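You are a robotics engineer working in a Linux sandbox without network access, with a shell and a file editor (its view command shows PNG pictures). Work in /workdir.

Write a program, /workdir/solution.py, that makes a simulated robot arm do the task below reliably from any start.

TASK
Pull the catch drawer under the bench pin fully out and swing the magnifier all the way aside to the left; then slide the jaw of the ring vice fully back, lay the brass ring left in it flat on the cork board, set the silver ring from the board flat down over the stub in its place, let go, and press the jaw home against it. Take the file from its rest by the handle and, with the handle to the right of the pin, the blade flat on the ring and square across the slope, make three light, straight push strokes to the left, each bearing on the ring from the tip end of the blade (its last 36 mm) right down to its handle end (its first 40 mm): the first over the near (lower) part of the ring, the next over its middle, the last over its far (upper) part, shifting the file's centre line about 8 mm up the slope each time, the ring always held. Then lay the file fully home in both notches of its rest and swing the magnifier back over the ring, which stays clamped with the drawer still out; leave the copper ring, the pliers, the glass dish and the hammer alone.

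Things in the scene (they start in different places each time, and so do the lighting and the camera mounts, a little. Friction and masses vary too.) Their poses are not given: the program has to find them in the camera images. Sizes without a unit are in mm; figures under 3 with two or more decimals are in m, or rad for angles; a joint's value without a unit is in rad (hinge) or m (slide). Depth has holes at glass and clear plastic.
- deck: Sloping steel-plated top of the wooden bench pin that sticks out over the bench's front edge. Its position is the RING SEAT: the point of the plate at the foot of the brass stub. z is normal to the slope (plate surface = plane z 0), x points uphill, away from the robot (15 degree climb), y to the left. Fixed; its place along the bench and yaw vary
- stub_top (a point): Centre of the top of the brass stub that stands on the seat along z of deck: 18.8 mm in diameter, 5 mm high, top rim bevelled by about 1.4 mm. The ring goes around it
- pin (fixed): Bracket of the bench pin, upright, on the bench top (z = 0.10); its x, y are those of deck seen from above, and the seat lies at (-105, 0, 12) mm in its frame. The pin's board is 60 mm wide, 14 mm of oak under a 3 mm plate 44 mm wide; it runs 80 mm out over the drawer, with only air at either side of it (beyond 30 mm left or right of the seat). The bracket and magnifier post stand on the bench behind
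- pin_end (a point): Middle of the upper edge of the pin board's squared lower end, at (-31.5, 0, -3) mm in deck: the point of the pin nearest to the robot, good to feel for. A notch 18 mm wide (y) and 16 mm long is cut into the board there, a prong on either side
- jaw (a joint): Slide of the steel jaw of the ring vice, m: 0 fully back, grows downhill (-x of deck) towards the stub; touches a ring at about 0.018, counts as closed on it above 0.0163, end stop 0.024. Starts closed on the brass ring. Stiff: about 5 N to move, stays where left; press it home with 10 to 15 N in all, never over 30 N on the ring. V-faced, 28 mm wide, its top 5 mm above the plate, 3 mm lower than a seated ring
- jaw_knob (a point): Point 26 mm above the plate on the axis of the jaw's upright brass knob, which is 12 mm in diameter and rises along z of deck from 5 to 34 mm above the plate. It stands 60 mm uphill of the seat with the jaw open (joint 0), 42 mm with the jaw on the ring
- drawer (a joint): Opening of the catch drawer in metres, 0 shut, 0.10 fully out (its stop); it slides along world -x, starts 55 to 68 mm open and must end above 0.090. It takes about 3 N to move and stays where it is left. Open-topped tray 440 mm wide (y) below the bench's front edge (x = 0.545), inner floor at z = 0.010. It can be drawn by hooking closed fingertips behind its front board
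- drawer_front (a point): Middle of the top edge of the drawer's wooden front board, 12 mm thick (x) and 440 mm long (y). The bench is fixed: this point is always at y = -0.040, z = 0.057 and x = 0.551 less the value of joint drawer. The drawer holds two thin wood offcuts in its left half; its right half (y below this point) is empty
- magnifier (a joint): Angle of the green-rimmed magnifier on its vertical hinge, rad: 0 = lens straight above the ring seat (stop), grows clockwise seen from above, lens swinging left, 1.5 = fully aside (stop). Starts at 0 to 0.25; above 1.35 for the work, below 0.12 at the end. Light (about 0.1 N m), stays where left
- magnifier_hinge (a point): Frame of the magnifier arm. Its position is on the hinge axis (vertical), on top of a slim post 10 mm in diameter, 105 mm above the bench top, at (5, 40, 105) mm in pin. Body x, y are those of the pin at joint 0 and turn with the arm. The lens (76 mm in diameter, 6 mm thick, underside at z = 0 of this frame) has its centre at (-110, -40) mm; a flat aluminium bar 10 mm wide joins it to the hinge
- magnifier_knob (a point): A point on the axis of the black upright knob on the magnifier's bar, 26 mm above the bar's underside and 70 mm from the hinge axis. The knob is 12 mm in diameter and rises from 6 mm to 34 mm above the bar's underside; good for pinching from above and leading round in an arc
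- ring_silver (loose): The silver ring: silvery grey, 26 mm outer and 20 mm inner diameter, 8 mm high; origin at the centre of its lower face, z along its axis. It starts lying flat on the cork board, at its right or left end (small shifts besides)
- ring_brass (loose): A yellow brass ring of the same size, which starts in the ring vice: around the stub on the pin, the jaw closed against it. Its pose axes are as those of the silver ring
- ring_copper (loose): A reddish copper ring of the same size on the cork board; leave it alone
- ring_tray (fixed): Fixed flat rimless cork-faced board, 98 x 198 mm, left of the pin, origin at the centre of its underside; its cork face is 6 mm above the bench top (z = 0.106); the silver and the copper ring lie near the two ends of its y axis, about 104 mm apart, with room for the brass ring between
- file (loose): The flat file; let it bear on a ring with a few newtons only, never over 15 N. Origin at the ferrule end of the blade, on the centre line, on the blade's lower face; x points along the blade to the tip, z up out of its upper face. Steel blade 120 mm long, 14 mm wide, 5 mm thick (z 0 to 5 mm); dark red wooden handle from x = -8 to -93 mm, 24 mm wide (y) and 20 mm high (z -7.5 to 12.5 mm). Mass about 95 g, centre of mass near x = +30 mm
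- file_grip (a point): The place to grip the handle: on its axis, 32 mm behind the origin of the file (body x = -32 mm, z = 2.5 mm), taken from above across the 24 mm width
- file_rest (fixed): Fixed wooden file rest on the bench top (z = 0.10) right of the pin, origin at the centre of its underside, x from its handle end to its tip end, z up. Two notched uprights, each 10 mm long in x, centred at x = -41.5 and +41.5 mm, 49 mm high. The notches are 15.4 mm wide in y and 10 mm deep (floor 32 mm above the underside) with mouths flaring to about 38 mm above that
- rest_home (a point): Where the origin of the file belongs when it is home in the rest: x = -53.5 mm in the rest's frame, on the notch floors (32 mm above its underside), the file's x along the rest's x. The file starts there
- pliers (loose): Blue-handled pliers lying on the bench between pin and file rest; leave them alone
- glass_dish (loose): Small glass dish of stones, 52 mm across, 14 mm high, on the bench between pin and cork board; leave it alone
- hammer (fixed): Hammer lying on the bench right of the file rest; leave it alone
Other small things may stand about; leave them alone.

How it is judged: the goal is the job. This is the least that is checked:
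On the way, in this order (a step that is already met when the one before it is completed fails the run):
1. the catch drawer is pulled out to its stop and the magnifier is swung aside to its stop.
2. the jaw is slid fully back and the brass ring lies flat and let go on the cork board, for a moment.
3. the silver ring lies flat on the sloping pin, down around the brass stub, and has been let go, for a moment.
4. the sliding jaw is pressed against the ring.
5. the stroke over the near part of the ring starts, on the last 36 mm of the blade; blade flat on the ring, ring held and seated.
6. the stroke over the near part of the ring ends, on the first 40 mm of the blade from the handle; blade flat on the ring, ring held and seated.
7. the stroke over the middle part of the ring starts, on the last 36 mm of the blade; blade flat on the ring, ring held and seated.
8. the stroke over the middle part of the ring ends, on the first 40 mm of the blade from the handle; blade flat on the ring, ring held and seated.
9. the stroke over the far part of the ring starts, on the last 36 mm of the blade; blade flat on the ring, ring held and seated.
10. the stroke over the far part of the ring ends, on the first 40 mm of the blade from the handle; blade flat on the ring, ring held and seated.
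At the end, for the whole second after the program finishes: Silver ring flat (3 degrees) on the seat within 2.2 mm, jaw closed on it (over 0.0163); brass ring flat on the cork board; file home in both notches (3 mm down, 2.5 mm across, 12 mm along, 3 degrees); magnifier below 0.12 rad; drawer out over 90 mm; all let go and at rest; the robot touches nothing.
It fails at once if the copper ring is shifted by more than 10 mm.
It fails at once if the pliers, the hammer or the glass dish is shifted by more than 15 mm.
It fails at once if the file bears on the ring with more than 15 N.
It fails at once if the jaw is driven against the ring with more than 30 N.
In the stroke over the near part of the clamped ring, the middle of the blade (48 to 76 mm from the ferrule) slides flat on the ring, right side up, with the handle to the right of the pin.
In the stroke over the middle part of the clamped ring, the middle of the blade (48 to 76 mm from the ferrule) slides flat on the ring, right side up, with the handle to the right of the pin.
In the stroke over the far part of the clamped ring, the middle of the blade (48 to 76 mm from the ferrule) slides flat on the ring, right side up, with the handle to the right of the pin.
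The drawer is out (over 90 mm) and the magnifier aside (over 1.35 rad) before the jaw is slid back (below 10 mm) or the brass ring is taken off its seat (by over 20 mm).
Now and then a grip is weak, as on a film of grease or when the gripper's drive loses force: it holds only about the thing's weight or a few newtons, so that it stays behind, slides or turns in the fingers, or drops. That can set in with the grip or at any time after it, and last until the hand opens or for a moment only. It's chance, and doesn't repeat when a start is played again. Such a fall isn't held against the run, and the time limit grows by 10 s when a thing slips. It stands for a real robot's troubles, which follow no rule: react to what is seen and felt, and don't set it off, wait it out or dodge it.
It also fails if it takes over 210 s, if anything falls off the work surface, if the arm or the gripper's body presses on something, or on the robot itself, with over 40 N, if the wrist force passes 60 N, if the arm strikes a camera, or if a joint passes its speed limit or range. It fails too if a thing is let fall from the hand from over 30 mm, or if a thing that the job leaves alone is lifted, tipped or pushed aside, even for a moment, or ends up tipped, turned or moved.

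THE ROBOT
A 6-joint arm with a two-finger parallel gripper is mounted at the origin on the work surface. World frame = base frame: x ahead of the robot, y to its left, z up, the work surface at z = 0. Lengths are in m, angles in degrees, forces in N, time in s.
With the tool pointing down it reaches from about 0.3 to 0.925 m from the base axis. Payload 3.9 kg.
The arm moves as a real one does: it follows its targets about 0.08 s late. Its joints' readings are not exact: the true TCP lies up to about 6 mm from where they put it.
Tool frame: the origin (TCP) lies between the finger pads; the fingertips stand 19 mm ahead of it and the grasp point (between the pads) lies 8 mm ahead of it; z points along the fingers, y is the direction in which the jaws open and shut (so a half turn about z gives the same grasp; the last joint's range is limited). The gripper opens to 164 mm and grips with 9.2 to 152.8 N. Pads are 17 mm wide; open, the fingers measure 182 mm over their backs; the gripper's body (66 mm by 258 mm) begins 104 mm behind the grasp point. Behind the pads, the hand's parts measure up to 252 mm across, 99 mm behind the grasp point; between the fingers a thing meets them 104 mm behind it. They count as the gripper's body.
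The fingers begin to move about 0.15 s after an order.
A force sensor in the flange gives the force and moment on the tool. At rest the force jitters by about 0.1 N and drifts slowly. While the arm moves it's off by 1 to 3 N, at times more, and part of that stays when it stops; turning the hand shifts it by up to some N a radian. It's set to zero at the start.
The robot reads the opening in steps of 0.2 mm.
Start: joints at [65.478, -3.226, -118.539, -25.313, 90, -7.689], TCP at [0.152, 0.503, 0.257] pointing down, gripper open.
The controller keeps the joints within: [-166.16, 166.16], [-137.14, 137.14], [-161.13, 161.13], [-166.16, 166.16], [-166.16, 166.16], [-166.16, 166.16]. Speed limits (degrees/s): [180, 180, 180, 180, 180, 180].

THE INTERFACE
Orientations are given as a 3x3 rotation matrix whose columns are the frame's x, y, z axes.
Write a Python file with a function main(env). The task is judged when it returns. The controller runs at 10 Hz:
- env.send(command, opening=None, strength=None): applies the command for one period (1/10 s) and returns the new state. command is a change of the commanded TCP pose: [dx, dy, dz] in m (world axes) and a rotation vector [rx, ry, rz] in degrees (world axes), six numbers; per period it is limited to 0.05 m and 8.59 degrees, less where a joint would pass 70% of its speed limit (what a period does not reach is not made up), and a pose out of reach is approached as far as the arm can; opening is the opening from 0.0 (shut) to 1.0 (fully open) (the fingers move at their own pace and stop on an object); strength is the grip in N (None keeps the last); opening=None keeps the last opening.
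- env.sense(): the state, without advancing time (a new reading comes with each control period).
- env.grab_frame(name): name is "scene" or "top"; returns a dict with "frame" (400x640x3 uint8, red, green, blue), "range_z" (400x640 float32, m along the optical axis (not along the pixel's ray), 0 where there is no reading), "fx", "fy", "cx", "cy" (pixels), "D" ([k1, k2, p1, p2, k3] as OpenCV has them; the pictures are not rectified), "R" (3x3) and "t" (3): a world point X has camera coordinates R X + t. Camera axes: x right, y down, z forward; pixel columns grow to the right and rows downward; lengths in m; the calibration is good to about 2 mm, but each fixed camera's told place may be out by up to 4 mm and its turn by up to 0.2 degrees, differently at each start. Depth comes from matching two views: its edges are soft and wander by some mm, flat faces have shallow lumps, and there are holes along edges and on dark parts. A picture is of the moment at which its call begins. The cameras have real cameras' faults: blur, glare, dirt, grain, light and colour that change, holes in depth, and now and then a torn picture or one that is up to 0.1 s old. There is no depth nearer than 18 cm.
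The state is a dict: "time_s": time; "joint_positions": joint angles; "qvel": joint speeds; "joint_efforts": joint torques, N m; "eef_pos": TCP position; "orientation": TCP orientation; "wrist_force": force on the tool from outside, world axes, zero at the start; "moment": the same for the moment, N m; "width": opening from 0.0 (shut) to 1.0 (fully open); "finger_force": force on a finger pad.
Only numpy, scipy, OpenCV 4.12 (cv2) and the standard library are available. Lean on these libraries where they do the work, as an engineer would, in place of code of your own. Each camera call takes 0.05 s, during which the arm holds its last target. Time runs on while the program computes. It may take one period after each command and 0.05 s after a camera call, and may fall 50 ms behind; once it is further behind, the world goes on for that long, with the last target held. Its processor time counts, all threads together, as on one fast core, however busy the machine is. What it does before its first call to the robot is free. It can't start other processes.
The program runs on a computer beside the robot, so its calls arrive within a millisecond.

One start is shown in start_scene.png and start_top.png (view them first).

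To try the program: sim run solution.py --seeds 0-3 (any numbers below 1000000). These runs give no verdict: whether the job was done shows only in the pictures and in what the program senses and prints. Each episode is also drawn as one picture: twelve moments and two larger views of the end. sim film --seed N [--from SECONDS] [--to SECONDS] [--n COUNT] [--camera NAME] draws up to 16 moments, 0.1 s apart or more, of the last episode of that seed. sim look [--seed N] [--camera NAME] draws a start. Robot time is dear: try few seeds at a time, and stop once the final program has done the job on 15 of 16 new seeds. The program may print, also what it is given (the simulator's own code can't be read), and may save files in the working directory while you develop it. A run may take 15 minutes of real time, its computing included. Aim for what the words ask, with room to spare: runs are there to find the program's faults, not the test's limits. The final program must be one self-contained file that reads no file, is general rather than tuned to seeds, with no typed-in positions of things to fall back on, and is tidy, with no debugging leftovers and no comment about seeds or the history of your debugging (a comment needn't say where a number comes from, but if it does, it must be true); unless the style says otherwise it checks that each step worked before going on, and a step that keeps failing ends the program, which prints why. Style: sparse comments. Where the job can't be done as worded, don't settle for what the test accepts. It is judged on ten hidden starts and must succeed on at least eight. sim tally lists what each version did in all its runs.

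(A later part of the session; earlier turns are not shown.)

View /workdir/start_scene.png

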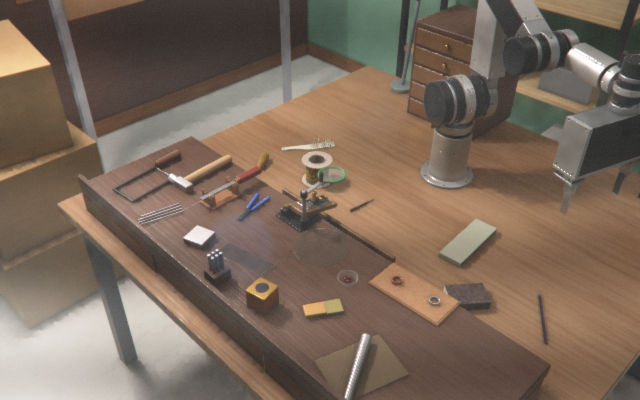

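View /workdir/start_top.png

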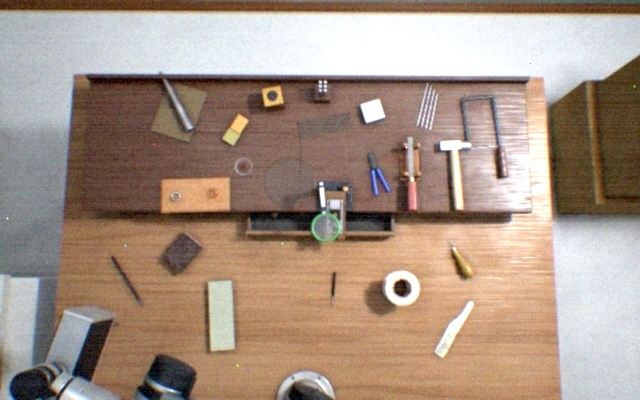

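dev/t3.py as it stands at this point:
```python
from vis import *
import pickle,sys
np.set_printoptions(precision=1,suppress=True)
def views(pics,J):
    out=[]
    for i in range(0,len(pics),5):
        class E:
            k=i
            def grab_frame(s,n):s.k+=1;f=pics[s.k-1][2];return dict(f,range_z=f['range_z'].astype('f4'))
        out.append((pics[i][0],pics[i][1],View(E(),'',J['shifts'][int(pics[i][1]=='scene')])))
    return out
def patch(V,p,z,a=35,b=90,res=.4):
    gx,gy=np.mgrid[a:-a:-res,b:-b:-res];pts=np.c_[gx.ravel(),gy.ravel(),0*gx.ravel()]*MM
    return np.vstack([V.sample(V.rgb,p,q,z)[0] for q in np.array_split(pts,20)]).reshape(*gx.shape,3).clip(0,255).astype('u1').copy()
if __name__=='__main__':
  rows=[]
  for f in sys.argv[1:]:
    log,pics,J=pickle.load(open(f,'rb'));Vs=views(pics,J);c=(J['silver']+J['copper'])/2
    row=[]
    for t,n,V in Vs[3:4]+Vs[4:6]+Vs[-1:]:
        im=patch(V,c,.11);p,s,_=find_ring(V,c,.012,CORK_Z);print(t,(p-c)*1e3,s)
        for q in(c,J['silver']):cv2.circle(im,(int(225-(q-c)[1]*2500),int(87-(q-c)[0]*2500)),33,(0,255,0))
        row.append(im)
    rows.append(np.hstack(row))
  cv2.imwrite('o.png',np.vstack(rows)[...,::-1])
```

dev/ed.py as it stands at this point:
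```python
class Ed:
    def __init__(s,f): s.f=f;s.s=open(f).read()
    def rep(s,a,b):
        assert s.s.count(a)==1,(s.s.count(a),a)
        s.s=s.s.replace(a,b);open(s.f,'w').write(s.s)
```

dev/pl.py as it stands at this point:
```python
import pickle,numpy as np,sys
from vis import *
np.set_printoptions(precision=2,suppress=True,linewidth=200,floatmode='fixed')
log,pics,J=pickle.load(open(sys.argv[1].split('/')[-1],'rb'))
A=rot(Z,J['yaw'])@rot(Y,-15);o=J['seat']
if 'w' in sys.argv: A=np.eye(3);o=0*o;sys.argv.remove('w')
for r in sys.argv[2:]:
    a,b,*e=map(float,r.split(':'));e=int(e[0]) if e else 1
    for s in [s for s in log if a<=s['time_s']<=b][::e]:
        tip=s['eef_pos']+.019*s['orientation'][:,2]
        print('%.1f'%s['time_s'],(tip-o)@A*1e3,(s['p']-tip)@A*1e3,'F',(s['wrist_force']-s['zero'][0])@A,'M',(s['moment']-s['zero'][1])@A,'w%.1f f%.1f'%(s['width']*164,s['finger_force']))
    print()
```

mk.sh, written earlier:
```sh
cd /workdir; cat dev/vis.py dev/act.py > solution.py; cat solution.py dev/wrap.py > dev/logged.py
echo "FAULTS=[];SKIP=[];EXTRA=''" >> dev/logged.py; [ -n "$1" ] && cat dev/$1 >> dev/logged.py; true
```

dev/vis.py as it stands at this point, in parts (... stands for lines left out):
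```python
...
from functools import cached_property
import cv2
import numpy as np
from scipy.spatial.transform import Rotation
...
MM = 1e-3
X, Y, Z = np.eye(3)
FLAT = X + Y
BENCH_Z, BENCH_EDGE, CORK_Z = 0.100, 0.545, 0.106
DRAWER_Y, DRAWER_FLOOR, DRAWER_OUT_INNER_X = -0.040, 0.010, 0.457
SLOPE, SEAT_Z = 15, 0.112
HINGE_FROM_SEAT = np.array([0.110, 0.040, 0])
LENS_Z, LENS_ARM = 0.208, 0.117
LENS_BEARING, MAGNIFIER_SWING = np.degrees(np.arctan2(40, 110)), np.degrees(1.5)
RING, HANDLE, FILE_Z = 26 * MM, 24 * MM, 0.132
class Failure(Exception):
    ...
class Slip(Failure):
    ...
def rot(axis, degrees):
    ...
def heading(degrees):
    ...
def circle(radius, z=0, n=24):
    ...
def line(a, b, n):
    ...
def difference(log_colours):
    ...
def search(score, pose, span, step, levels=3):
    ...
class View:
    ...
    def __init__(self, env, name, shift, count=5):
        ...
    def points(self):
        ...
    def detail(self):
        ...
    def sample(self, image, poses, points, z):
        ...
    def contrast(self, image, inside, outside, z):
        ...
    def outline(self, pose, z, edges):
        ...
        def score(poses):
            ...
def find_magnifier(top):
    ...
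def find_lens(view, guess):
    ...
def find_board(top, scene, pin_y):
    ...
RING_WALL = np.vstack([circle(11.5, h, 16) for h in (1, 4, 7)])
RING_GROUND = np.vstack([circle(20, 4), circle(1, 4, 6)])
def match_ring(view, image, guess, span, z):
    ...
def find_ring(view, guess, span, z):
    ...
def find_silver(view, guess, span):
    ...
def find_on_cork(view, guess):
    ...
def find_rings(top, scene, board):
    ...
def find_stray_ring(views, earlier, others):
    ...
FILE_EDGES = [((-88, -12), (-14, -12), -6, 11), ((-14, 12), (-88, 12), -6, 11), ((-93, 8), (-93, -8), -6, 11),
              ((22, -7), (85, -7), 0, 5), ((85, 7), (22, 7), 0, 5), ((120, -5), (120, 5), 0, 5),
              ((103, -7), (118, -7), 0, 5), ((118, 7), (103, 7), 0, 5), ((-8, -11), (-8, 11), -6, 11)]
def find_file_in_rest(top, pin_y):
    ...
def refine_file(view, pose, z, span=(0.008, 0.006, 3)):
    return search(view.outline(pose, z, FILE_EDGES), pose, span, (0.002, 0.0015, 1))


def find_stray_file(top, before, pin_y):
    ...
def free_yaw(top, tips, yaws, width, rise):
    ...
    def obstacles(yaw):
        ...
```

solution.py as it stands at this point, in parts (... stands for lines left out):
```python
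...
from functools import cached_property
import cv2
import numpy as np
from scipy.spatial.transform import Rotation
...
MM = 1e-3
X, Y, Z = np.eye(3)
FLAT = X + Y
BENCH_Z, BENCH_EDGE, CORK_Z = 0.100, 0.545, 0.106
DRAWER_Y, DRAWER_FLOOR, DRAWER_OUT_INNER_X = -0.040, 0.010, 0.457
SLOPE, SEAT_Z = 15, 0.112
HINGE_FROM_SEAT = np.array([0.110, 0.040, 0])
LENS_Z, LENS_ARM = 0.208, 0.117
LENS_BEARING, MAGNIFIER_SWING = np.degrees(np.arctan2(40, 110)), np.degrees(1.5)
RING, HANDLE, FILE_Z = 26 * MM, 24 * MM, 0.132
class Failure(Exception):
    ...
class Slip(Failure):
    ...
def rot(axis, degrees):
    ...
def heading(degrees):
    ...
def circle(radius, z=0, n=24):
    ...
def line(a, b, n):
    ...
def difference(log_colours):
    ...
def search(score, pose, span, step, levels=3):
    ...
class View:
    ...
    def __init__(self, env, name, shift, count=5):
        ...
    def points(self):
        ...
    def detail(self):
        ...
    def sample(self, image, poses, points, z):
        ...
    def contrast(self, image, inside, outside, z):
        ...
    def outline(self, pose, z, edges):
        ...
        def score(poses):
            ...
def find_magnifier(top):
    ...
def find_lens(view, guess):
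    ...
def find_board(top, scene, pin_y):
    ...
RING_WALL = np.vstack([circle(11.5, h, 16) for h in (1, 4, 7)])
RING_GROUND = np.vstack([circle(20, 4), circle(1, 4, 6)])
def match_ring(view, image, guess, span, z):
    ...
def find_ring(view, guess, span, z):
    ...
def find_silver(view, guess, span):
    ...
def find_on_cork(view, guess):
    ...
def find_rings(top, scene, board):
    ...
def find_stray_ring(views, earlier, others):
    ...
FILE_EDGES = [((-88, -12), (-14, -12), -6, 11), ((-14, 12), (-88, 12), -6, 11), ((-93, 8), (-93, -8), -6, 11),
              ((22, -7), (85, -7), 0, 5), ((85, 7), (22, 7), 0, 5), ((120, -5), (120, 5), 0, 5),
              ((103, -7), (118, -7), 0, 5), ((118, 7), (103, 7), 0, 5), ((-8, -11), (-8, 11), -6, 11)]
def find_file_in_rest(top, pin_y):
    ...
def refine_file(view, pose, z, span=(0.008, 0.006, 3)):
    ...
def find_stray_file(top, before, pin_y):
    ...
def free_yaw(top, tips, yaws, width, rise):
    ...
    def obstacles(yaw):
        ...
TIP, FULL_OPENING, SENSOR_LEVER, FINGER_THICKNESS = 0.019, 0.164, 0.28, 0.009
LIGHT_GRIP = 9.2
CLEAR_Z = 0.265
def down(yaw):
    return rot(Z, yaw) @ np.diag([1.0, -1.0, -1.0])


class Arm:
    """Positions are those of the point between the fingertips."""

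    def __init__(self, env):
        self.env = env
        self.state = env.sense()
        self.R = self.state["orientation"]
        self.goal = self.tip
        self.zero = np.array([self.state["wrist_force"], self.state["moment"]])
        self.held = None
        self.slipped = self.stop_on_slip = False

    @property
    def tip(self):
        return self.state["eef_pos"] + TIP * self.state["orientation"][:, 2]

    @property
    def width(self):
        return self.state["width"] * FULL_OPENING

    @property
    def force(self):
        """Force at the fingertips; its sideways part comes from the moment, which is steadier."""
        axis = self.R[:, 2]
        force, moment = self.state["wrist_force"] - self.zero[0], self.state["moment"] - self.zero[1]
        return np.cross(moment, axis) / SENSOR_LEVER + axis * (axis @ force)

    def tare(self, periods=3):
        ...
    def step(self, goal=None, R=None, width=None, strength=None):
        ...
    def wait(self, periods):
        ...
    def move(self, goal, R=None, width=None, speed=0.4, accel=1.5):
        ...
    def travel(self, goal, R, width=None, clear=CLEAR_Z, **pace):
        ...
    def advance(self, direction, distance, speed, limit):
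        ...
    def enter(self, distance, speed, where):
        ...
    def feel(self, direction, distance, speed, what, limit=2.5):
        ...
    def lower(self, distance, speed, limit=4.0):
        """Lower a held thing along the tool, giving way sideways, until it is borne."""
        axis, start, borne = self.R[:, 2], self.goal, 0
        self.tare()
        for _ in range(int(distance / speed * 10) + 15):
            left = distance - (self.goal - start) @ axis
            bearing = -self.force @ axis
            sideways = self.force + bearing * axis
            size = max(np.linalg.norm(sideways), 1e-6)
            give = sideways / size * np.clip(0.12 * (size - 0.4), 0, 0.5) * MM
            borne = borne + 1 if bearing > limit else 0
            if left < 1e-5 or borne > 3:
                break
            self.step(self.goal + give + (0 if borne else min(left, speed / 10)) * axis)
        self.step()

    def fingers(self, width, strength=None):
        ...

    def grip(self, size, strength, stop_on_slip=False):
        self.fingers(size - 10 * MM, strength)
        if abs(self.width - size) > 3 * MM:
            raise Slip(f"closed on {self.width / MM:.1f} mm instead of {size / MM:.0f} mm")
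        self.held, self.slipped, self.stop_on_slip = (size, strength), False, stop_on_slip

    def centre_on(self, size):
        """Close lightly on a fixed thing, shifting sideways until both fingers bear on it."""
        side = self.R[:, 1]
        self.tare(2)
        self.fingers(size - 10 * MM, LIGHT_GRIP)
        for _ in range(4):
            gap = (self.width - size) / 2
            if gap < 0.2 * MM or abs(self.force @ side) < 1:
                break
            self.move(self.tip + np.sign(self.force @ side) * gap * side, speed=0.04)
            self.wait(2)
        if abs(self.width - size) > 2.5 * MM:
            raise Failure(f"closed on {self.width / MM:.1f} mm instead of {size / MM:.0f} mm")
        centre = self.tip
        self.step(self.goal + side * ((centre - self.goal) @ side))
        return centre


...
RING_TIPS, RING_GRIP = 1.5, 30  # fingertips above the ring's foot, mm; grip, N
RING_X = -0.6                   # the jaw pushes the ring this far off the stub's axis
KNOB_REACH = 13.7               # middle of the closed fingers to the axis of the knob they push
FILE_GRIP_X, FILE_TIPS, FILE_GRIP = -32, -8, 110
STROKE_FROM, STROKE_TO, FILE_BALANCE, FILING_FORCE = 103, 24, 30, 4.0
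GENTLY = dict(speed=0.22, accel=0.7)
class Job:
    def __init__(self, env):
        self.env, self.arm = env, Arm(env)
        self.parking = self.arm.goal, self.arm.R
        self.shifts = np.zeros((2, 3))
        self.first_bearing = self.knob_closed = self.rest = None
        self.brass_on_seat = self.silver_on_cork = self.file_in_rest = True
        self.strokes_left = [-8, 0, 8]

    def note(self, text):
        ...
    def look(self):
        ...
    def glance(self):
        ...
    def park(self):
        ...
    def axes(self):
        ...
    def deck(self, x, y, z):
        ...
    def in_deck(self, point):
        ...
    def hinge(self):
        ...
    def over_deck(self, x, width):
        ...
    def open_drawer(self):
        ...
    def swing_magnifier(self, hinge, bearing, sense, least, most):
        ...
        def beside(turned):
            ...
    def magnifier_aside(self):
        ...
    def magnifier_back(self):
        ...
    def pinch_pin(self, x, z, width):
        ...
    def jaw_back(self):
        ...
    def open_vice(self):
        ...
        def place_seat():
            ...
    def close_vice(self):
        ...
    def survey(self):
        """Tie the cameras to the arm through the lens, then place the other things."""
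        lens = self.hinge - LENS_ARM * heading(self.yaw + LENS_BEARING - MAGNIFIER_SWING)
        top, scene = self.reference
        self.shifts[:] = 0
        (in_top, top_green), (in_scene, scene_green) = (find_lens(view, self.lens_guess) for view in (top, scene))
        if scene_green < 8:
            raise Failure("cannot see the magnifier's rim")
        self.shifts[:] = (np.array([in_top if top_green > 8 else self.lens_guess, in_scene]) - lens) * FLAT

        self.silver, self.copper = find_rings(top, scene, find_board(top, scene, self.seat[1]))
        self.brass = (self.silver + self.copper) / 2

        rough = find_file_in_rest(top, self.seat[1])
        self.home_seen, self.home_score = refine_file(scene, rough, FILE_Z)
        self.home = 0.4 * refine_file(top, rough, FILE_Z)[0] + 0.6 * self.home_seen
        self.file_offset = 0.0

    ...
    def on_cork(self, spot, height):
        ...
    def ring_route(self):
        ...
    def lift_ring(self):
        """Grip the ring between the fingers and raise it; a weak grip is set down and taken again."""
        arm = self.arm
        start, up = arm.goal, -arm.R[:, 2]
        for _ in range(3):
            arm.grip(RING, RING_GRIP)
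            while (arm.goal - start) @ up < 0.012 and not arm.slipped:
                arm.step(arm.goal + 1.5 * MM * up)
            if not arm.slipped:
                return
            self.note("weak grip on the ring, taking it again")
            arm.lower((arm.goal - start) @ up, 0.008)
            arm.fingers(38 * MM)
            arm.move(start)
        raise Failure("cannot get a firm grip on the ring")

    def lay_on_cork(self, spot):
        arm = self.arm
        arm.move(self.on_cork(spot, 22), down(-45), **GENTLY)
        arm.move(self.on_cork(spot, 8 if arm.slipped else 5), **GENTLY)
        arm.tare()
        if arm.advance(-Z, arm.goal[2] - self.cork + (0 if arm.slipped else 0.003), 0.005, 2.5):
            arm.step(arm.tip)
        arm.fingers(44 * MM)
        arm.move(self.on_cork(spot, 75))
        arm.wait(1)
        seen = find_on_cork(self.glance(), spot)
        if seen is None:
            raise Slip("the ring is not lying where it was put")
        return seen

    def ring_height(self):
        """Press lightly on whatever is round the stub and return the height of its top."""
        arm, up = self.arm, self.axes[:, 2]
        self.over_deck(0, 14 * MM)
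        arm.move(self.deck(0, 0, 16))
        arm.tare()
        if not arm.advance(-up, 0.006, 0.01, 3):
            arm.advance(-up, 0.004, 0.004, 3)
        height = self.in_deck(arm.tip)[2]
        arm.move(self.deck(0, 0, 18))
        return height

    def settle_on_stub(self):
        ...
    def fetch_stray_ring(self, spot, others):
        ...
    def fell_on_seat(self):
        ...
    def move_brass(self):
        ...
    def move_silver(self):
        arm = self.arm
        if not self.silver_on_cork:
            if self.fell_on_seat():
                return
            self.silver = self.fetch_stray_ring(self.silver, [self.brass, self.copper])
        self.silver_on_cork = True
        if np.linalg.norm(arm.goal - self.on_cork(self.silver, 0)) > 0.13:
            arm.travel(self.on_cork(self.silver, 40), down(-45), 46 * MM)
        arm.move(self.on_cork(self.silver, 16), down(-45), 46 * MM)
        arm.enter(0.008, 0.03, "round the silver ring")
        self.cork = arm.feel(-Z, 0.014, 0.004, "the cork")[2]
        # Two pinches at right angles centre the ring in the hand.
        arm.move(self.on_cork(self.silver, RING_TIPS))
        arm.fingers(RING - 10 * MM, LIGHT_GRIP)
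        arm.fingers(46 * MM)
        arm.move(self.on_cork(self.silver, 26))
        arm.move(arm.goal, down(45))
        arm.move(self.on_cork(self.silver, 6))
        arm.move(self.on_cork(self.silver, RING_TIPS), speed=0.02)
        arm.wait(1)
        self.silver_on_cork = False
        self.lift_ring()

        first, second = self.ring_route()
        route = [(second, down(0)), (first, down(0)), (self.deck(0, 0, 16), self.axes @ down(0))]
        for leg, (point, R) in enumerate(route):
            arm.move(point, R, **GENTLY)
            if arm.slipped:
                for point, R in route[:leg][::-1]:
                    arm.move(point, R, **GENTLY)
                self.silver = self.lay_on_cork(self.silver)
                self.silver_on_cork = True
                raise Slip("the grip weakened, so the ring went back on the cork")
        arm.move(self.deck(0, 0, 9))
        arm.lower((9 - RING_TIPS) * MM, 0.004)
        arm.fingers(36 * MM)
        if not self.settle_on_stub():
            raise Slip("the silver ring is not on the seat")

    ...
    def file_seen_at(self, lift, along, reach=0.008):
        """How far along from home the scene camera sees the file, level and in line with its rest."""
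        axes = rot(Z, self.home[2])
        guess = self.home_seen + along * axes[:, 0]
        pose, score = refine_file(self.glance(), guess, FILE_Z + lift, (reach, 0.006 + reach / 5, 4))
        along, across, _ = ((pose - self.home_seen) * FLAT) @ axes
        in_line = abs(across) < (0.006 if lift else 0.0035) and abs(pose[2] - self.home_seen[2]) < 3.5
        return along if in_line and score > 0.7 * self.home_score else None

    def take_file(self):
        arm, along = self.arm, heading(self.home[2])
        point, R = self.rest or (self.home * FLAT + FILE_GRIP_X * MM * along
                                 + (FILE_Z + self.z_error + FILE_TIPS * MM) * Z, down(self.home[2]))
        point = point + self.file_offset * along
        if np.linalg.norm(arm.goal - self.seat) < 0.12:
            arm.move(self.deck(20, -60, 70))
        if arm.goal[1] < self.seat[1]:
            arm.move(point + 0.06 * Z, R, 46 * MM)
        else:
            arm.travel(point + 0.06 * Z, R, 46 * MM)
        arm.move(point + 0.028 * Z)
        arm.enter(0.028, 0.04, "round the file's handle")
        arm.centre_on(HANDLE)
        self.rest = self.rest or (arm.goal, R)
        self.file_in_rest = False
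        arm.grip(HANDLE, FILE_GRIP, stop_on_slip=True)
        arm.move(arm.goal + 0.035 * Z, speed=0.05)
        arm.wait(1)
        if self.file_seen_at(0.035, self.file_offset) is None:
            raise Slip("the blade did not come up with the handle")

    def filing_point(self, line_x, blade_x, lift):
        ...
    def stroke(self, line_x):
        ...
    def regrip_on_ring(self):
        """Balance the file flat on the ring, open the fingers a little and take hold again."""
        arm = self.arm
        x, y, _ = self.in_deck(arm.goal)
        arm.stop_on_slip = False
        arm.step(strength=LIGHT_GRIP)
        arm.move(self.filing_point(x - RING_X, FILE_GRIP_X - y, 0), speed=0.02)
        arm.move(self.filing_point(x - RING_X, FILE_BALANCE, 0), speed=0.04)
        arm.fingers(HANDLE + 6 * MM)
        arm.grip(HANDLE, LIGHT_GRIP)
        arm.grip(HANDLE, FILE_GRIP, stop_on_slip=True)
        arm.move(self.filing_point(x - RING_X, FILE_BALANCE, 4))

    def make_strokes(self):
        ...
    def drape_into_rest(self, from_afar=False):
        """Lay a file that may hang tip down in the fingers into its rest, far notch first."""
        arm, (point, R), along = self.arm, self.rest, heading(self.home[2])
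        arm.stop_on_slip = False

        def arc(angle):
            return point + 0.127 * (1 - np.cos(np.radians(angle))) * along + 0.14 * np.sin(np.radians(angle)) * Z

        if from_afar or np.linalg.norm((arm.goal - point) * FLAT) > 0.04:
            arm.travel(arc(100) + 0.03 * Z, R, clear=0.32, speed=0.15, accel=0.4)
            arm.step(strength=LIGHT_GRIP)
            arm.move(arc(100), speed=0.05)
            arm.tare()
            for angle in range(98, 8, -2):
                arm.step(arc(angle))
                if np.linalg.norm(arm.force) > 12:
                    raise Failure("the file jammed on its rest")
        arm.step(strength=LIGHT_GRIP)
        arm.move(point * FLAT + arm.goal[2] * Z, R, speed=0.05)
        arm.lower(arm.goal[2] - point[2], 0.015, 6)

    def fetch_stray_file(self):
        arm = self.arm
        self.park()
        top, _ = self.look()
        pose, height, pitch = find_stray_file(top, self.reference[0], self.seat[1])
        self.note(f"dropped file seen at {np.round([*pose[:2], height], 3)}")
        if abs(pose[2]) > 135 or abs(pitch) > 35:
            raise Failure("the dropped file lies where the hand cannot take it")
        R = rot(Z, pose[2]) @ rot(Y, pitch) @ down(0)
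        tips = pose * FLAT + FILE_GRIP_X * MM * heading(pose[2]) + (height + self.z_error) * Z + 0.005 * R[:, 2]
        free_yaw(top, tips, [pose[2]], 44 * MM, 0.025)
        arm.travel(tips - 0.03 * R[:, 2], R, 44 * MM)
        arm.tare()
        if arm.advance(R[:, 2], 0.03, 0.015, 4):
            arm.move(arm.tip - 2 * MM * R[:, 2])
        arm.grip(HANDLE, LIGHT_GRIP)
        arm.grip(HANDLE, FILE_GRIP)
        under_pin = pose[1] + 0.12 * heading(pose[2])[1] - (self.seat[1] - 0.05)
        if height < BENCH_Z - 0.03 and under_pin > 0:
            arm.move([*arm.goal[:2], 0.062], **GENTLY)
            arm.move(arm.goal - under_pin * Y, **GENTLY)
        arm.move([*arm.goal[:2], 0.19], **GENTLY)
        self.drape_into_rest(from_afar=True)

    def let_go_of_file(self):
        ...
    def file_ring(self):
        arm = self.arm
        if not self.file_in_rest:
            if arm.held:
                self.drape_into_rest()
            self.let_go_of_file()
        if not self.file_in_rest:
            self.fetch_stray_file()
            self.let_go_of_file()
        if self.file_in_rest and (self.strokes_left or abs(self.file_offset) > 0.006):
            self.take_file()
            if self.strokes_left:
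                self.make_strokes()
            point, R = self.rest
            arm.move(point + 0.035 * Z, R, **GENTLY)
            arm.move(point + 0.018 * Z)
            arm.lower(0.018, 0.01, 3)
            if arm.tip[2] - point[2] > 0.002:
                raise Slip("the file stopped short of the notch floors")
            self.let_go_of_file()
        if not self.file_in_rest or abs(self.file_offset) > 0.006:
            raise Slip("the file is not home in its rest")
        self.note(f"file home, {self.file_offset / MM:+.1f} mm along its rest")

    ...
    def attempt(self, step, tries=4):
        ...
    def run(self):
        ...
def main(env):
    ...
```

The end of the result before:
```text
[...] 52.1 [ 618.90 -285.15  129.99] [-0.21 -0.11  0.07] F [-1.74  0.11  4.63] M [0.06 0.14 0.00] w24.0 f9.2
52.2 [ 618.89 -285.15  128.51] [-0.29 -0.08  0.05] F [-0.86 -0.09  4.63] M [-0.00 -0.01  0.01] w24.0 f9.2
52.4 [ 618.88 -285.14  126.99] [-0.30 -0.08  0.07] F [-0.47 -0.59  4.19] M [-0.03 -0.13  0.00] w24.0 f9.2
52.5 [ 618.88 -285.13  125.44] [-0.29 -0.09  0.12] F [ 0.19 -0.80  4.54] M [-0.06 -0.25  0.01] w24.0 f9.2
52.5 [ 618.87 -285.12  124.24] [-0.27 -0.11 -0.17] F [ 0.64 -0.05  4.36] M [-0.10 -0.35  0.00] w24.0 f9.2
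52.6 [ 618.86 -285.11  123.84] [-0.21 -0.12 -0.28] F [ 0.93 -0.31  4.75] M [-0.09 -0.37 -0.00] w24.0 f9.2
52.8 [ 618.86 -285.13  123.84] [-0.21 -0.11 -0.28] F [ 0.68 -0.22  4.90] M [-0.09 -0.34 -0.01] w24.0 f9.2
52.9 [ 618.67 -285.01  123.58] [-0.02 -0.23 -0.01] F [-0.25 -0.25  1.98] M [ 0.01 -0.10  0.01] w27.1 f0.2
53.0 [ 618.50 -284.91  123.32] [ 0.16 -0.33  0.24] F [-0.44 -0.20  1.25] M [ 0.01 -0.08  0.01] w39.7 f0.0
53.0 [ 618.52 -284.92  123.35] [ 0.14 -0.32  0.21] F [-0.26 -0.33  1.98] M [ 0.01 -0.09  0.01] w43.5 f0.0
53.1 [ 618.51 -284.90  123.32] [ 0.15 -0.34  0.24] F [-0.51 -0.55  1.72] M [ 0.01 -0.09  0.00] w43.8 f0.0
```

```bash
cd /workdir/dev; cat > t10.py <<'E'
from t3 import *
import glob
def prom(V,g,z,reach):
    p,s=refine_file(V,g,z,(reach,.006+reach/5,4))
    sc=V.outline(p,z,FILE_EDGES)
    off=np.array([[a*.01,b*.001,0] for a in(-1,1) for b in(-16,-11,-7,7,11,16)])
    return p,s,s/np.mean(sc(p+off@rot(Z,p[2]).T))
for f in sorted(glob.glob('log_*.pkl')):
  log,pics,J=pickle.load(open(f,'rb'))
  if 'home_seen' not in J: continue
  Vs=views(pics,J);o=[]
  for t,n,V in Vs[3:]:
    if n=='top':continue
    s=[s for s in log if s['time_s']<=t+.01][-1];lift=abs(s['p'][2]-.158)<.005 and s['finger_force']>5
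    for L in ([.035] if lift else [0,.035] if t<25 else [0]):
        p,sc,pr=prom(V,J['home_seen'],FILE_Z+L,.008 if L else .03);d=(p-J['home_seen'])
        o.append('%s%.0f:%.2f/%.2f(%.0f,%.0f)'%('L' if lift else 'NEG' if L else '',t,sc/J['home_score'],pr,(d*FLAT@rot(Z,p[2]))[1]*1e3,d[2]))
  print(f[4:12],*o)
E
python3 t10.py
```

```text
27813670 22:1.00/2.03(0,0) NEG22:0.49/1.32(8,4) 53:0.99/2.05(0,0) L83:0.87/2.00(-1,0) 116:0.98/2.03(0,0)
27815480 23:1.00/2.03(0,0) NEG23:0.48/1.31(2,-5) 55:1.00/2.04(-0,-0) L85:0.88/1.69(-1,2) 119:0.92/1.88(-1,1)
27818147 21:1.00/2.06(0,0) NEG21:0.48/1.33(8,5) 53:1.01/2.05(-0,0) L83:0.95/2.03(-2,1) 116:1.00/2.08(0,-0)
28060255 22:1.00/2.08(0,0) NEG22:0.50/1.31(7,5)
28113863 22:1.00/2.08(0,0) NEG22:0.50/1.31(7,5) L49:1.01/2.03(-2,1)
28242389 22:1.00/1.79(0,0) NEG22:0.74/1.46(-2,-1) 99:0.57/1.32(-13,4) 101:0.59/1.32(-13,4) 102:0.58/1.34(-16,4)
28498390 23:1.00/1.99(0,0) NEG23:0.48/1.29(8,5) L107:0.94/1.94(0,-0) 158:0.54/1.39(14,-3) 162:0.50/1.28(14,-3) 185:0.97/1.98(1,-1)
28695747 23:1.00/1.67(0,0) NEG23:0.74/1.47(-1,1) 62:1.00/1.66(0,-0) 75:1.01/1.70(0,0)
29056794 20:1.00/1.97(0,0) NEG20:0.48/1.26(8,5) 46:1.00/1.97(0,0)
29713364 22:1.00/1.88(0,0) NEG22:0.49/1.29(2,-3) L49:0.65/1.51(-1,0) 54:0.70/2.06(-4,0) 58:0.94/2.17(-4,1)
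```

```bash
cd /workdir/dev; python3 - <<'E'
from ed import Ed
v=Ed('vis.py');a=Ed('act.py')
v.rep('''    return search(view.outline(pose, z, FILE_EDGES), pose, span, (0.002, 0.0015, 1))
''','''    """Pose of the file's outline and how many times better it fits there than a little to the side."""
    score = view.outline(pose, z, FILE_EDGES)
    pose, best = search(score, pose, span, (0.002, 0.0015, 1))
    beside = np.array([(x, y, 0) for x in (-10, 10) for y in (-16, -11, -7, 7, 11, 16)]) * MM
    return pose, best / score(pose + beside @ rot(Z, pose[2]).T).mean()
''')
a.rep("self.home_seen, self.home_score = refine_file(scene, rough, FILE_Z)","self.home_seen = refine_file(scene, rough, FILE_Z)[0]")
a.rep("pose, score = refine_file(self.glance()","pose, clarity = refine_file(self.glance()")
a.rep("score > 0.7 * self.home_score","clarity > 1.4")
a.rep("else 0.0035)","else 0.0028)")
a.rep('''        if self.file_seen_at(0.035, self.file_offset) is None:
            raise Slip("the blade did not come up with the handle")''','''        if not self.lift_doubted and self.file_seen_at(0.035, self.file_offset) is None:
            self.lift_doubted = True
            raise Slip("cannot see the blade level with the handle")''')
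a.rep("        self.strokes_left = [-8, 0, 8]\n","        self.lift_doubted = False\n        self.strokes_left = [-8, 0, 8]\n")
a.rep('''    def centre_on(self, size):''','''    def ease_grip(self):
        """Go down to a light grip slowly, so that the held thing does not sag."""
        size, strength = self.held
        self.held, self.stop_on_slip = (size, LIGHT_GRIP), False
        if strength > LIGHT_GRIP:
            for newtons in np.geomspace(strength, LIGHT_GRIP, 10):
                self.step(strength=newtons)

    def centre_on(self, size):''')
a.rep('''        arm.stop_on_slip = False
        arm.step(strength=LIGHT_GRIP)
        arm.move(self.filing''','''        arm.ease_grip()
        arm.move(self.filing''')
a.rep('''            arm.step(strength=LIGHT_GRIP)
            arm.move(arc(100), speed=0.05)
''','''            arm.move(arc(100), speed=0.05)
            arm.ease_grip()
''')
a.rep('''        arm.step(strength=LIGHT_GRIP)
        arm.move(point * FLAT + arm.goal[2] * Z, R, speed=0.05)
        arm.lower(arm.goal[2] - point[2], 0.015, 6)
''','''        arm.move(point * FLAT + arm.goal[2] * Z, R, speed=0.05)
        arm.ease_grip()
        arm.tare()
        arm.lower(arm.goal[2] - point[2] - 0.012, 0.015, 6)
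        arm.lower(arm.goal[2] - point[2], 0.01, 3.4)
''')
# callers tare, so that a two-stage lowering keeps one zero
a.rep('''        axis, start, borne = self.R[:, 2], self.goal, 0
        self.tare()
        for _ in range(int(distance / speed * 10) + 15):''','''        axis, start, borne = self.R[:, 2], self.goal, 0
        for _ in range(int(distance / speed * 10) + 15):''')
a.rep('''            arm.lower((arm.goal - start) @ up, 0.008)''','''            arm.tare()
            arm.lower((arm.goal - start) @ up, 0.008)''')
a.rep('''        arm.lower((9 - RING_TIPS)''','''        arm.tare()
        arm.lower((9 - RING_TIPS)''')
a.rep('''            arm.lower(0.018, 0.01, 3)''','''            arm.tare()
            arm.lower(0.018, 0.01, 3)''')
a.rep('''        arm.grip(HANDLE, LIGHT_GRIP)
        arm.grip(HANDLE, FILE_GRIP)
''','''        arm.fingers(0, LIGHT_GRIP)
        arm.grip(np.clip(arm.width, HANDLE, HANDLE + 7 * MM), FILE_GRIP)
''')
E
sh mk.sh s6.py; cd ..; sim run dev/logged.py --seeds 203 | tail -7; cd dev;  python3 pl.py $(ls -t log_*.pkl | head -1) w 49.4:55:2 | cut -c1-150
```

```text
     44.1 s  file ring
    False
     59.1 s  skip
     59.1 s  done
    dev/log_29872848.pkl
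seed 203 drawn, picture: /workdir/pics/film_52_203.png
1 run
49.4 [ 618.71 -285.21  158.73] [-0.03 -0.05 -0.17] F [-0.14  0.61 -1.35] M [-0.04  0.07 -0.01] w23.3 f109.7
49.9 [ 618.73 -285.08  158.70] [-0.05 -0.18 -0.14] F [-0.02  0.60 -1.94] M [-0.03  0.07 -0.01] w23.3 f109.7
50.0 [ 618.75 -285.07  158.72] [-0.06 -0.19 -0.16] F [-0.00  0.54 -2.03] M [-0.04  0.07 -0.01] w23.7 f63.1
50.2 [ 618.75 -285.07  158.71] [-0.06 -0.19 -0.15] F [ 0.23  0.22 -2.03] M [-0.03  0.07 -0.00] w23.8 f36.3
50.5 [ 618.75 -285.05  158.70] [-0.07 -0.21 -0.14] F [-0.06  0.73 -1.82] M [-0.03  0.08 -0.01] w24.0 f20.9
50.6 [ 618.75 -285.07  158.71] [-0.07 -0.19 -0.15] F [-0.05  0.30 -1.75] M [-0.07  0.09 -0.01] w23.8 f12.1
50.9 [ 618.75 -285.06  158.70] [-0.07 -0.20 -0.14] F [-0.02  1.06 -1.77] M [-0.03  0.07 -0.00] w24.0 f9.2
51.0 [ 618.74 -285.06  158.70] [-0.05 -0.20 -0.14] F [ 0.15  0.92 -1.68] M [-0.03  0.07 -0.01] w24.0 f9.2
51.2 [ 619.63 -285.58  158.52] [-0.94  0.32 -1.46] F [-0.27 -0.77  0.79] M [-0.00 -0.03  0.00] w24.0 f9.2
51.5 [ 619.08 -285.26  154.41] [-0.40  0.00 -0.35] F [-0.34 -0.68 -0.01] M [ 0.03 -0.00  0.00] w24.0 f9.2
51.6 [ 618.87 -285.15  150.93] [-0.19 -0.11  0.14] F [ 0.18 -0.67 -0.53] M [ 0.01  0.01 -0.01] w24.0 f9.2
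51.9 [ 618.80 -285.10  147.78] [-0.12 -0.16  0.28] F [ 0.24 -0.44  0.90] M [ 0.03 -0.00 -0.00] w24.0 f9.2
52.0 [ 618.79 -285.07  144.74] [-0.10 -0.19  0.32] F [-0.17 -0.07  0.82] M [ 0.02 -0.00  0.00] w24.0 f9.2
52.2 [ 618.78 -285.08  141.73] [-0.09 -0.18  0.33] F [-0.22 -0.59  0.71] M [ 0.02 -0.01  0.01] w24.0 f9.2
52.5 [ 618.77 -285.07  138.71] [-0.08 -0.19  0.36] F [-0.07 -1.03  0.56] M [ 0.03 -0.01  0.01] w24.0 f9.2
52.6 [ 618.71 -285.03  135.98] [-0.03 -0.23  0.08] F [ 0.18 -0.52  0.61] M [0.04 0.00 0.00] w24.0 f9.2
52.9 [ 618.87 -285.13  135.50] [-0.18 -0.13  0.07] F [-0.11 -0.61  0.89] M [ 0.01 -0.02  0.01] w24.0 f9.2
53.0 [ 618.92 -285.16  133.63] [-0.24 -0.10 -0.07] F [-0.51 -0.34  1.90] M [ 0.07 -0.02  0.03] w24.0 f9.2
53.2 [ 618.99 -285.21  131.74] [-0.31 -0.05 -0.18] F [-1.52 -0.38  4.36] M [0.22 0.23 0.02] w24.0 f9.2
53.5 [ 618.91 -285.15  130.99] [-0.29 -0.05 -0.42] F [-0.38 -1.26  4.08] M [ 0.11 -0.04  0.00] w24.0 f9.2
53.6 [ 618.88 -285.13  130.94] [-0.25 -0.06 -0.38] F [ 0.19 -1.09  4.41] M [ 0.05 -0.15  0.00] w24.0 f9.2
53.9 [ 618.69 -285.04  130.68] [-0.07 -0.15 -0.12] F [ 0.06 -1.32  1.73] M [ 0.06 -0.07 -0.01] w27.1 f0.0
54.0 [ 618.55 -284.95  130.41] [ 0.07 -0.24  0.15] F [ 0.35 -1.21  1.54] M [ 0.03 -0.07 -0.01] w43.5 f0.0
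54.2 [ 618.56 -284.94  130.40] [ 0.06 -0.25  0.16] F [ 0.13 -1.37  1.75] M [ 0.04 -0.07 -0.00] w44.0 f0.0
54.5 [ 617.12 -284.09  138.66] [ 1.50 -1.10 -2.22] F [-1.23 -1.12 -0.31] M [ 0.02 -0.09  0.01] w44.0 f0.0
54.6 [ 618.08 -284.67  174.79] [ 0.54 -0.52 -4.51] F [-0.98 -1.38  1.10] M [-0.02 -0.10  0.00] w44.0 f0.0
54.9 [ 618.64 -285.01  205.37] [-0.02 -0.18 -1.25] F [ 0.17 -1.29  3.90] M [ 0.01 -0.09 -0.01] w44.0 f0.0
```

```bash
cd /workdir/dev; python3 - <<'E'
from ed import Ed
a=Ed('act.py')
a.rep('''    @property
    def force(self):''','''    @property
    def moment(self):
        return self.state["moment"] - self.zero[1]

    @property
    def force(self):''')
a.rep('''        force, moment = self.state["wrist_force"] - self.zero[0], self.state["moment"] - self.zero[1]
        return np.cross(moment, axis) / SENSOR_LEVER + axis * (axis @ force)''','''        return np.cross(self.moment, axis) / SENSOR_LEVER + axis * (axis @ (self.state["wrist_force"] - self.zero[0]))''')
a.rep('''    def take_file(self):''','''    def centre_in_notches(self):
        """Feel the notch walls, sideways and in yaw, and keep the middle as the way home."""
        arm, (point, R) = self.arm, self.rest
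        along, side = heading(self.home[2]), heading(self.home[2] + 90)
        to_notches, start = (53.5 - FILE_GRIP_X) * MM * along, arm.goal

        def pose(shift, turn):
            return start + shift * side + to_notches - rot(Z, turn) @ to_notches, rot(Z, turn) @ R

        def middle(place, load, limit, increment):
            value, walls = 0, []
            for sense in (1, -1):
                for _ in range(25):
                    value += sense * increment
                    arm.step(*place(value))
                    if -sense * load() > limit:
                        break
                walls.append(value)
            arm.move(*place(np.mean(walls)))
            print(walls)
            return np.mean(walls)

        shift = middle(lambda s: pose(s, 0), lambda: arm.force @ side, 2.0, 0.25 * MM)
        turn = middle(lambda t: pose(shift, t), lambda: (arm.moment - np.cross(to_notches, arm.force))[2], 0.1, 0.2)
        centre, R = pose(shift, turn)
        self.rest = point + side * ((centre - point) @ side), R

    def set_file_down(self, limit):
        """Lower the blade into the notches, trying to either side if it catches on their mouths."""
        arm, point, side = self.arm, self.rest[0], heading(self.home[2] + 90)
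        arm.lower(arm.goal[2] - point[2], 0.01, limit)
        towards = np.sign(arm.force @ side)
        for shift in (towards, -towards):
            if not 0.002 < arm.tip[2] - point[2] < 0.012:
                break
            arm.move(point + shift * MM * side + 0.013 * Z, speed=0.02)
            arm.lower(0.013, 0.01, limit)
        return arm.tip[2] - point[2] <= 0.002

    def take_file(self):''')
a.rep('''        arm.move(arm.goal + 0.035 * Z, speed=0.05)
''','''        arm.move(arm.goal + 0.003 * Z, speed=0.015)
        if not self.rest_centred:
            self.centre_in_notches()
            self.rest_centred = True
        arm.move(arm.goal + 0.032 * Z, speed=0.05)
''')
a.rep("self.lift_doubted = False","self.rest_centred = self.lift_doubted = False")
a.rep("        arm.lower(arm.goal[2] - point[2], 0.01, 3.4)\n","        self.set_file_down(3.4)\n")
a.rep('''            arm.lower(0.018, 0.01, 3)
            if arm.tip[2] - point[2] > 0.002:
''','''            if not self.set_file_down(3):
''')
E
sh mk.sh s6.py; cd ..; sim run dev/logged.py --seeds 203 | tail -8; cd dev;  python3 pl.py $(ls -t log_*.pkl | head -1) w 48.2:53 57:61:2 | cut -c1-150
```

```text
    [0.0015, -0.00125]
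    [0.4, -1.9999999999999998]
    False
     63.2 s  skip
     63.2 s  done
    dev/log_30012518.pkl
seed 203 drawn, picture: /workdir/pics/film_53_203.png
1 run
48.2 [ 618.78 -285.13  123.60] [-0.10 -0.13 -0.04] F [-0.30  0.43 -1.00] M [ 0.05 -0.01  0.00] w23.3 f109.7
48.3 [ 618.79 -285.13  123.79] [-0.10 -0.14 -0.23] F [-0.44  0.55 -1.60] M [0.08 0.06 0.01] w23.3 f109.7
48.4 [ 618.67 -285.08  124.31] [ 0.01 -0.18 -0.28] F [-0.01  0.15 -1.10] M [-0.01  0.04 -0.00] w23.3 f109.7
48.5 [ 618.13 -284.80  124.82] [ 0.55 -0.46  0.24] F [-0.63  0.68 -2.24] M [-0.09  0.08 -0.03] w23.3 f109.7
48.6 [ 618.28 -284.89  125.88] [ 0.40 -0.37  0.21] F [-0.79  0.47 -0.73] M [-0.01  0.04  0.01] w23.3 f109.7
48.7 [ 618.48 -285.00  126.48] [ 0.20 -0.26  0.09] F [-0.76  0.30 -0.99] M [-0.02  0.04  0.01] w23.3 f109.7
48.8 [ 618.52 -284.91  126.54] [ 0.19 -0.10  0.02] F [-0.65  0.20 -1.20] M [-0.01  0.05  0.01] w23.3 f109.7
48.9 [ 618.62 -284.74  126.63] [ 0.12 -0.03 -0.07] F [-0.67 -0.48 -1.63] M [-0.13  0.13 -0.06] w23.3 f109.6
49.0 [ 618.69 -284.62  126.72] [ 0.07  0.11 -0.15] F [-1.27 -0.96 -2.05] M [-0.27  0.21 -0.13] w23.3 f109.6
49.1 [ 618.76 -284.50  126.83] [ 0.03  0.24 -0.26] F [-1.48 -1.53 -1.93] M [-0.41  0.31 -0.20] w23.3 f109.6
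49.2 [ 618.83 -284.39  126.92] [-0.01  0.37 -0.36] F [-1.75 -2.19 -1.93] M [-0.56  0.41 -0.28] w23.3 f109.6
49.3 [ 618.87 -284.31  126.96] [-0.02  0.54 -0.40] F [-2.07 -2.30 -2.18] M [-0.65  0.45 -0.33] w23.3 f109.5
49.4 [ 618.85 -284.33  126.96] [-0.04  0.32 -0.39] F [-2.11 -2.63 -2.03] M [-0.65  0.45 -0.33] w23.3 f109.5
49.5 [ 618.86 -284.32  126.96] [-0.07  0.05 -0.39] F [-1.98 -2.40 -2.11] M [-0.64  0.45 -0.32] w23.3 f109.5
49.6 [ 618.86 -284.33  126.97] [-0.10 -0.18 -0.41] F [-1.91 -2.98 -1.69] M [-0.75  0.46 -0.38] w23.3 f109.5
49.7 [ 618.83 -284.40  126.97] [-0.10 -0.37 -0.41] F [-0.90 -2.79 -2.53] M [-0.77  0.23 -0.37] w23.3 f109.5
49.8 [ 618.82 -284.47  126.97] [-0.11 -0.54 -0.40] F [-0.21 -2.76 -2.65] M [-0.67  0.10 -0.33] w23.3 f109.5
49.9 [ 618.85 -284.68  127.05] [-0.17 -0.58 -0.49] F [-0.69 -1.59 -2.30] M [-0.42  0.24 -0.21] w23.3 f109.6
50.0 [ 618.91 -284.87  127.00] [-0.25 -0.64 -0.43] F [-0.80 -0.48 -2.25] M [-0.20  0.17 -0.10] w23.3 f109.6
50.1 [ 618.99 -285.09  126.95] [-0.36 -0.67 -0.39] F [-0.21  0.42 -1.76] M [-0.03  0.05 -0.00] w23.3 f109.7
50.2 [ 619.02 -285.23  126.85] [-0.42 -0.77 -0.29] F [-0.14  1.60 -0.91] M [0.39 0.09 0.05] w23.3 f109.7
50.3 [ 619.04 -285.32  126.80] [-0.46 -0.94 -0.23] F [-0.69  3.55  0.09] M [0.84 0.14 0.13] w23.3 f109.8
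50.4 [ 619.03 -285.33  126.75] [-0.48 -1.18 -0.19] F [-0.40  3.76 -0.08] M [0.93 0.11 0.15] w23.3 f109.8
50.5 [ 619.05 -285.28  126.75] [-0.35  0.14 -0.19] F [ 0.05  3.29 -0.65] M [0.69 0.01 0.11] w23.3 f109.7
50.6 [ 619.02 -285.37  126.77] [-0.35 -0.07 -0.21] F [ 1.46  2.89 -0.68] M [ 0.60 -0.35 -0.02] w23.3 f109.7
50.7 [ 618.99 -285.42  126.77] [-0.35 -0.31 -0.21] F [ 2.41  3.08 -1.07] M [ 0.62 -0.62 -0.10] w23.3 f109.6
50.8 [ 618.99 -285.36  126.77] [-0.33 -0.07 -0.21] F [ 1.36  3.42 -1.04] M [ 0.76 -0.37  0.08] w23.3 f109.7
50.9 [ 618.98 -285.21  126.70] [-0.28  0.08 -0.14] F [ 1.09  3.14 -0.87] M [ 0.66 -0.25  0.12] w23.3 f109.7
51.0 [ 618.74 -284.98  126.43] [-0.01  0.14  0.14] F [ 0.78  1.74 -0.74] M [ 0.44 -0.18  0.08] w23.3 f109.7
51.1 [ 618.59 -284.78  126.40] [0.17 0.23 0.16] F [-0.00  1.74 -1.01] M [ 0.23 -0.09  0.05] w23.3 f109.7
51.2 [ 618.52 -284.56  126.46] [0.28 0.32 0.10] F [ 0.05  0.71 -1.24] M [0.02 0.05 0.00] w23.3 f109.7
51.3 [ 618.58 -284.29  126.59] [ 0.25  0.34 -0.03] F [-0.09  0.60 -1.20] M [0.04 0.06 0.03] w23.3 f109.7
51.4 [ 618.64 -283.86  126.60] [ 0.23  0.21 -0.04] F [-0.05  1.01 -2.18] M [0.07 0.08 0.05] w23.3 f109.7
51.5 [ 618.71 -283.47  126.64] [ 0.19  0.11 -0.08] F [-0.40  0.86 -1.99] M [0.13 0.08 0.07] w23.3 f109.7
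51.6 [ 618.84 -283.03  126.65] [ 0.11 -0.03 -0.09] F [ 0.16  1.10 -2.04] M [0.13 0.13 0.06] w23.3 f109.7
51.7 [ 618.94 -282.61  126.67] [ 0.04 -0.15 -0.10] F [-0.00  0.72 -2.95] M [0.17 0.16 0.09] w23.3 f109.7
51.8 [ 618.99 -282.32  126.66] [ 0.03 -0.15 -0.10] F [-0.93 -0.01 -2.47] M [-0.13  0.28  0.19] w23.3 f109.8
51.9 [ 619.01 -282.31  126.71] [ 0.05  0.13 -0.15] F [-0.82 -1.48 -2.75] M [-0.43  0.28  0.09] w23.3 f109.7
52.0 [ 618.85 -282.68  126.71] [ 0.09 -0.38 -0.15] F [ 0.95 -1.36 -1.64] M [-0.56 -0.09 -0.10] w23.3 f109.6
52.1 [ 618.81 -283.10  126.85] [ 0.02 -0.85 -0.29] F [ 0.36  0.67 -1.43] M [-0.04  0.07 -0.00] w23.3 f109.7
52.2 [ 618.70 -283.11  127.78] [ 0.13 -0.84 -0.32] F [-0.14  0.42 -2.59] M [-0.03  0.07 -0.00] w23.3 f109.7
52.3 [ 618.80 -283.31  130.73] [ 0.03 -0.64 -0.84] F [ 0.07  0.37 -1.95] M [-0.02  0.06 -0.00] w23.3 f109.7
52.4 [ 618.89 -283.54  134.82] [-0.06 -0.41 -1.35] F [-0.36 -0.00 -2.45] M [-0.03  0.06 -0.01] w23.3 f109.7
52.5 [ 618.93 -283.68  139.47] [-0.10 -0.27 -1.65] F [ 0.95  0.61 -1.73] M [-0.02  0.10 -0.02] w23.3 f109.7
52.6 [ 618.95 -283.77  144.31] [-0.12 -0.18 -1.75] F [ 0.32  0.45 -1.51] M [-0.03  0.07 -0.00] w23.3 f109.7
52.7 [ 618.95 -283.83  148.98] [-0.12 -0.12 -1.68] F [ 0.12  0.01 -1.18] M [-0.02  0.08 -0.01] w23.3 f109.7
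52.8 [ 618.96 -283.85  153.10] [-0.13 -0.10 -1.45] F [-0.31  0.08 -1.41] M [-0.02  0.05 -0.00] w23.3 f109.7
52.9 [ 618.96 -283.86  156.30] [-0.13 -0.09 -1.07] F [-0.17  0.05 -1.88] M [-0.03  0.06  0.00] w23.3 f109.7
53.0 [ 618.97 -283.86  158.23] [-0.14 -0.09 -0.57] F [-0.48  0.08 -1.98] M [-0.03  0.05  0.01] w23.3 f109.7

57.0 [ 619.05 -283.71  130.50] [-0.22 -0.24  0.06] F [0.27 2.14 2.49] M [ 0.33 -0.22  0.05] w24.0 f9.2
57.2 [ 619.01 -283.69  128.41] [-0.07 -0.06  0.15] F [0.54 2.04 2.03] M [ 0.36 -0.20  0.05] w24.0 f9.2
57.5 [ 619.03 -283.67  126.39] [0.04 0.14 0.17] F [0.37 1.80 2.50] M [ 0.35 -0.19  0.04] w24.0 f9.2
57.6 [ 619.14 -283.52  124.40] [0.05 0.22 0.16] F [0.02 1.17 2.01] M [-0.01 -0.14  0.01] w24.0 f9.2
57.9 [ 619.18 -283.39  123.70] [ 0.03  0.10 -0.14] F [0.53 0.63 2.00] M [-0.09 -0.11 -0.05] w24.0 f9.2
58.0 [ 619.24 -283.25  123.70] [-0.02 -0.04 -0.14] F [0.52 0.76 1.98] M [-0.01 -0.06 -0.01] w39.7 f0.0
58.2 [ 619.24 -283.21  123.68] [-0.03 -0.08 -0.12] F [0.29 0.74 2.34] M [-0.01 -0.07 -0.01] w43.8 f0.0
58.5 [ 618.44 -282.72  124.35] [ 0.78 -0.57 -0.79] F [0.04 0.29 0.28] M [ 0.02 -0.02 -0.01] w44.0 f0.0
58.6 [ 618.44 -282.72  150.88] [ 0.78 -0.56 -4.91] F [ 1.50  0.74 -0.20] M [-0.03 -0.09 -0.01] w44.0 f0.0
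58.9 [ 619.16 -283.15  191.88] [ 0.05 -0.14 -4.29] F [ 0.92 -0.18  1.81] M [-0.06 -0.09 -0.01] w44.0 f0.0
59.0 [ 619.28 -283.20  209.76] [-0.07 -0.08  0.24] F [-0.01  0.49  3.07] M [-0.02 -0.09  0.01] w44.0 f0.0
59.5 [ 618.76 -282.91  219.29] [ 0.46 -0.38 -3.57] F [ 0.52  1.04 -0.37] M [-0.02 -0.05 -0.01] w44.0 f0.0
59.7 [ 619.47 -283.33  250.14] [-0.25  0.04 -4.50] F [0.05 0.01 2.54] M [-0.04 -0.09  0.00] w44.0 f0.0
59.9 [ 619.05 -282.49  265.73] [ 0.16 -0.79 -0.73] F [-0.20  0.37  0.90] M [-0.09 -0.11  0.02] w44.0 f0.0
60.1 [ 609.67 -267.31  265.06] [ 2.73 -4.52 -0.06] F [ 0.82 -0.35  1.14] M [-0.09 -0.11 -0.01] w44.0 f0.0
60.3 [ 589.08 -232.32  265.26] [ 4.25 -7.44 -0.26] F [0.48 0.12 0.10] M [-0.06 -0.11 -0.02] w44.0 f0.0
60.5 [ 558.59 -180.69  265.49] [ 5.45 -9.83 -0.49] F [ 1.90 -0.67  1.71] M [-0.05 -0.11 -0.03] w44.0 f0.0
60.7 [ 520.65 -115.94  265.98] [  5.93 -11.59  -0.98] F [ 0.57 -0.35  2.23] M [-0.02 -0.15 -0.02] w44.0 f0.0
60.9 [476.53 -41.25 266.12] [  6.47 -12.98  -1.12] F [-0.81  0.61  0.63] M [ 0.02 -0.13 -0.03] w44.0 f0.0
```

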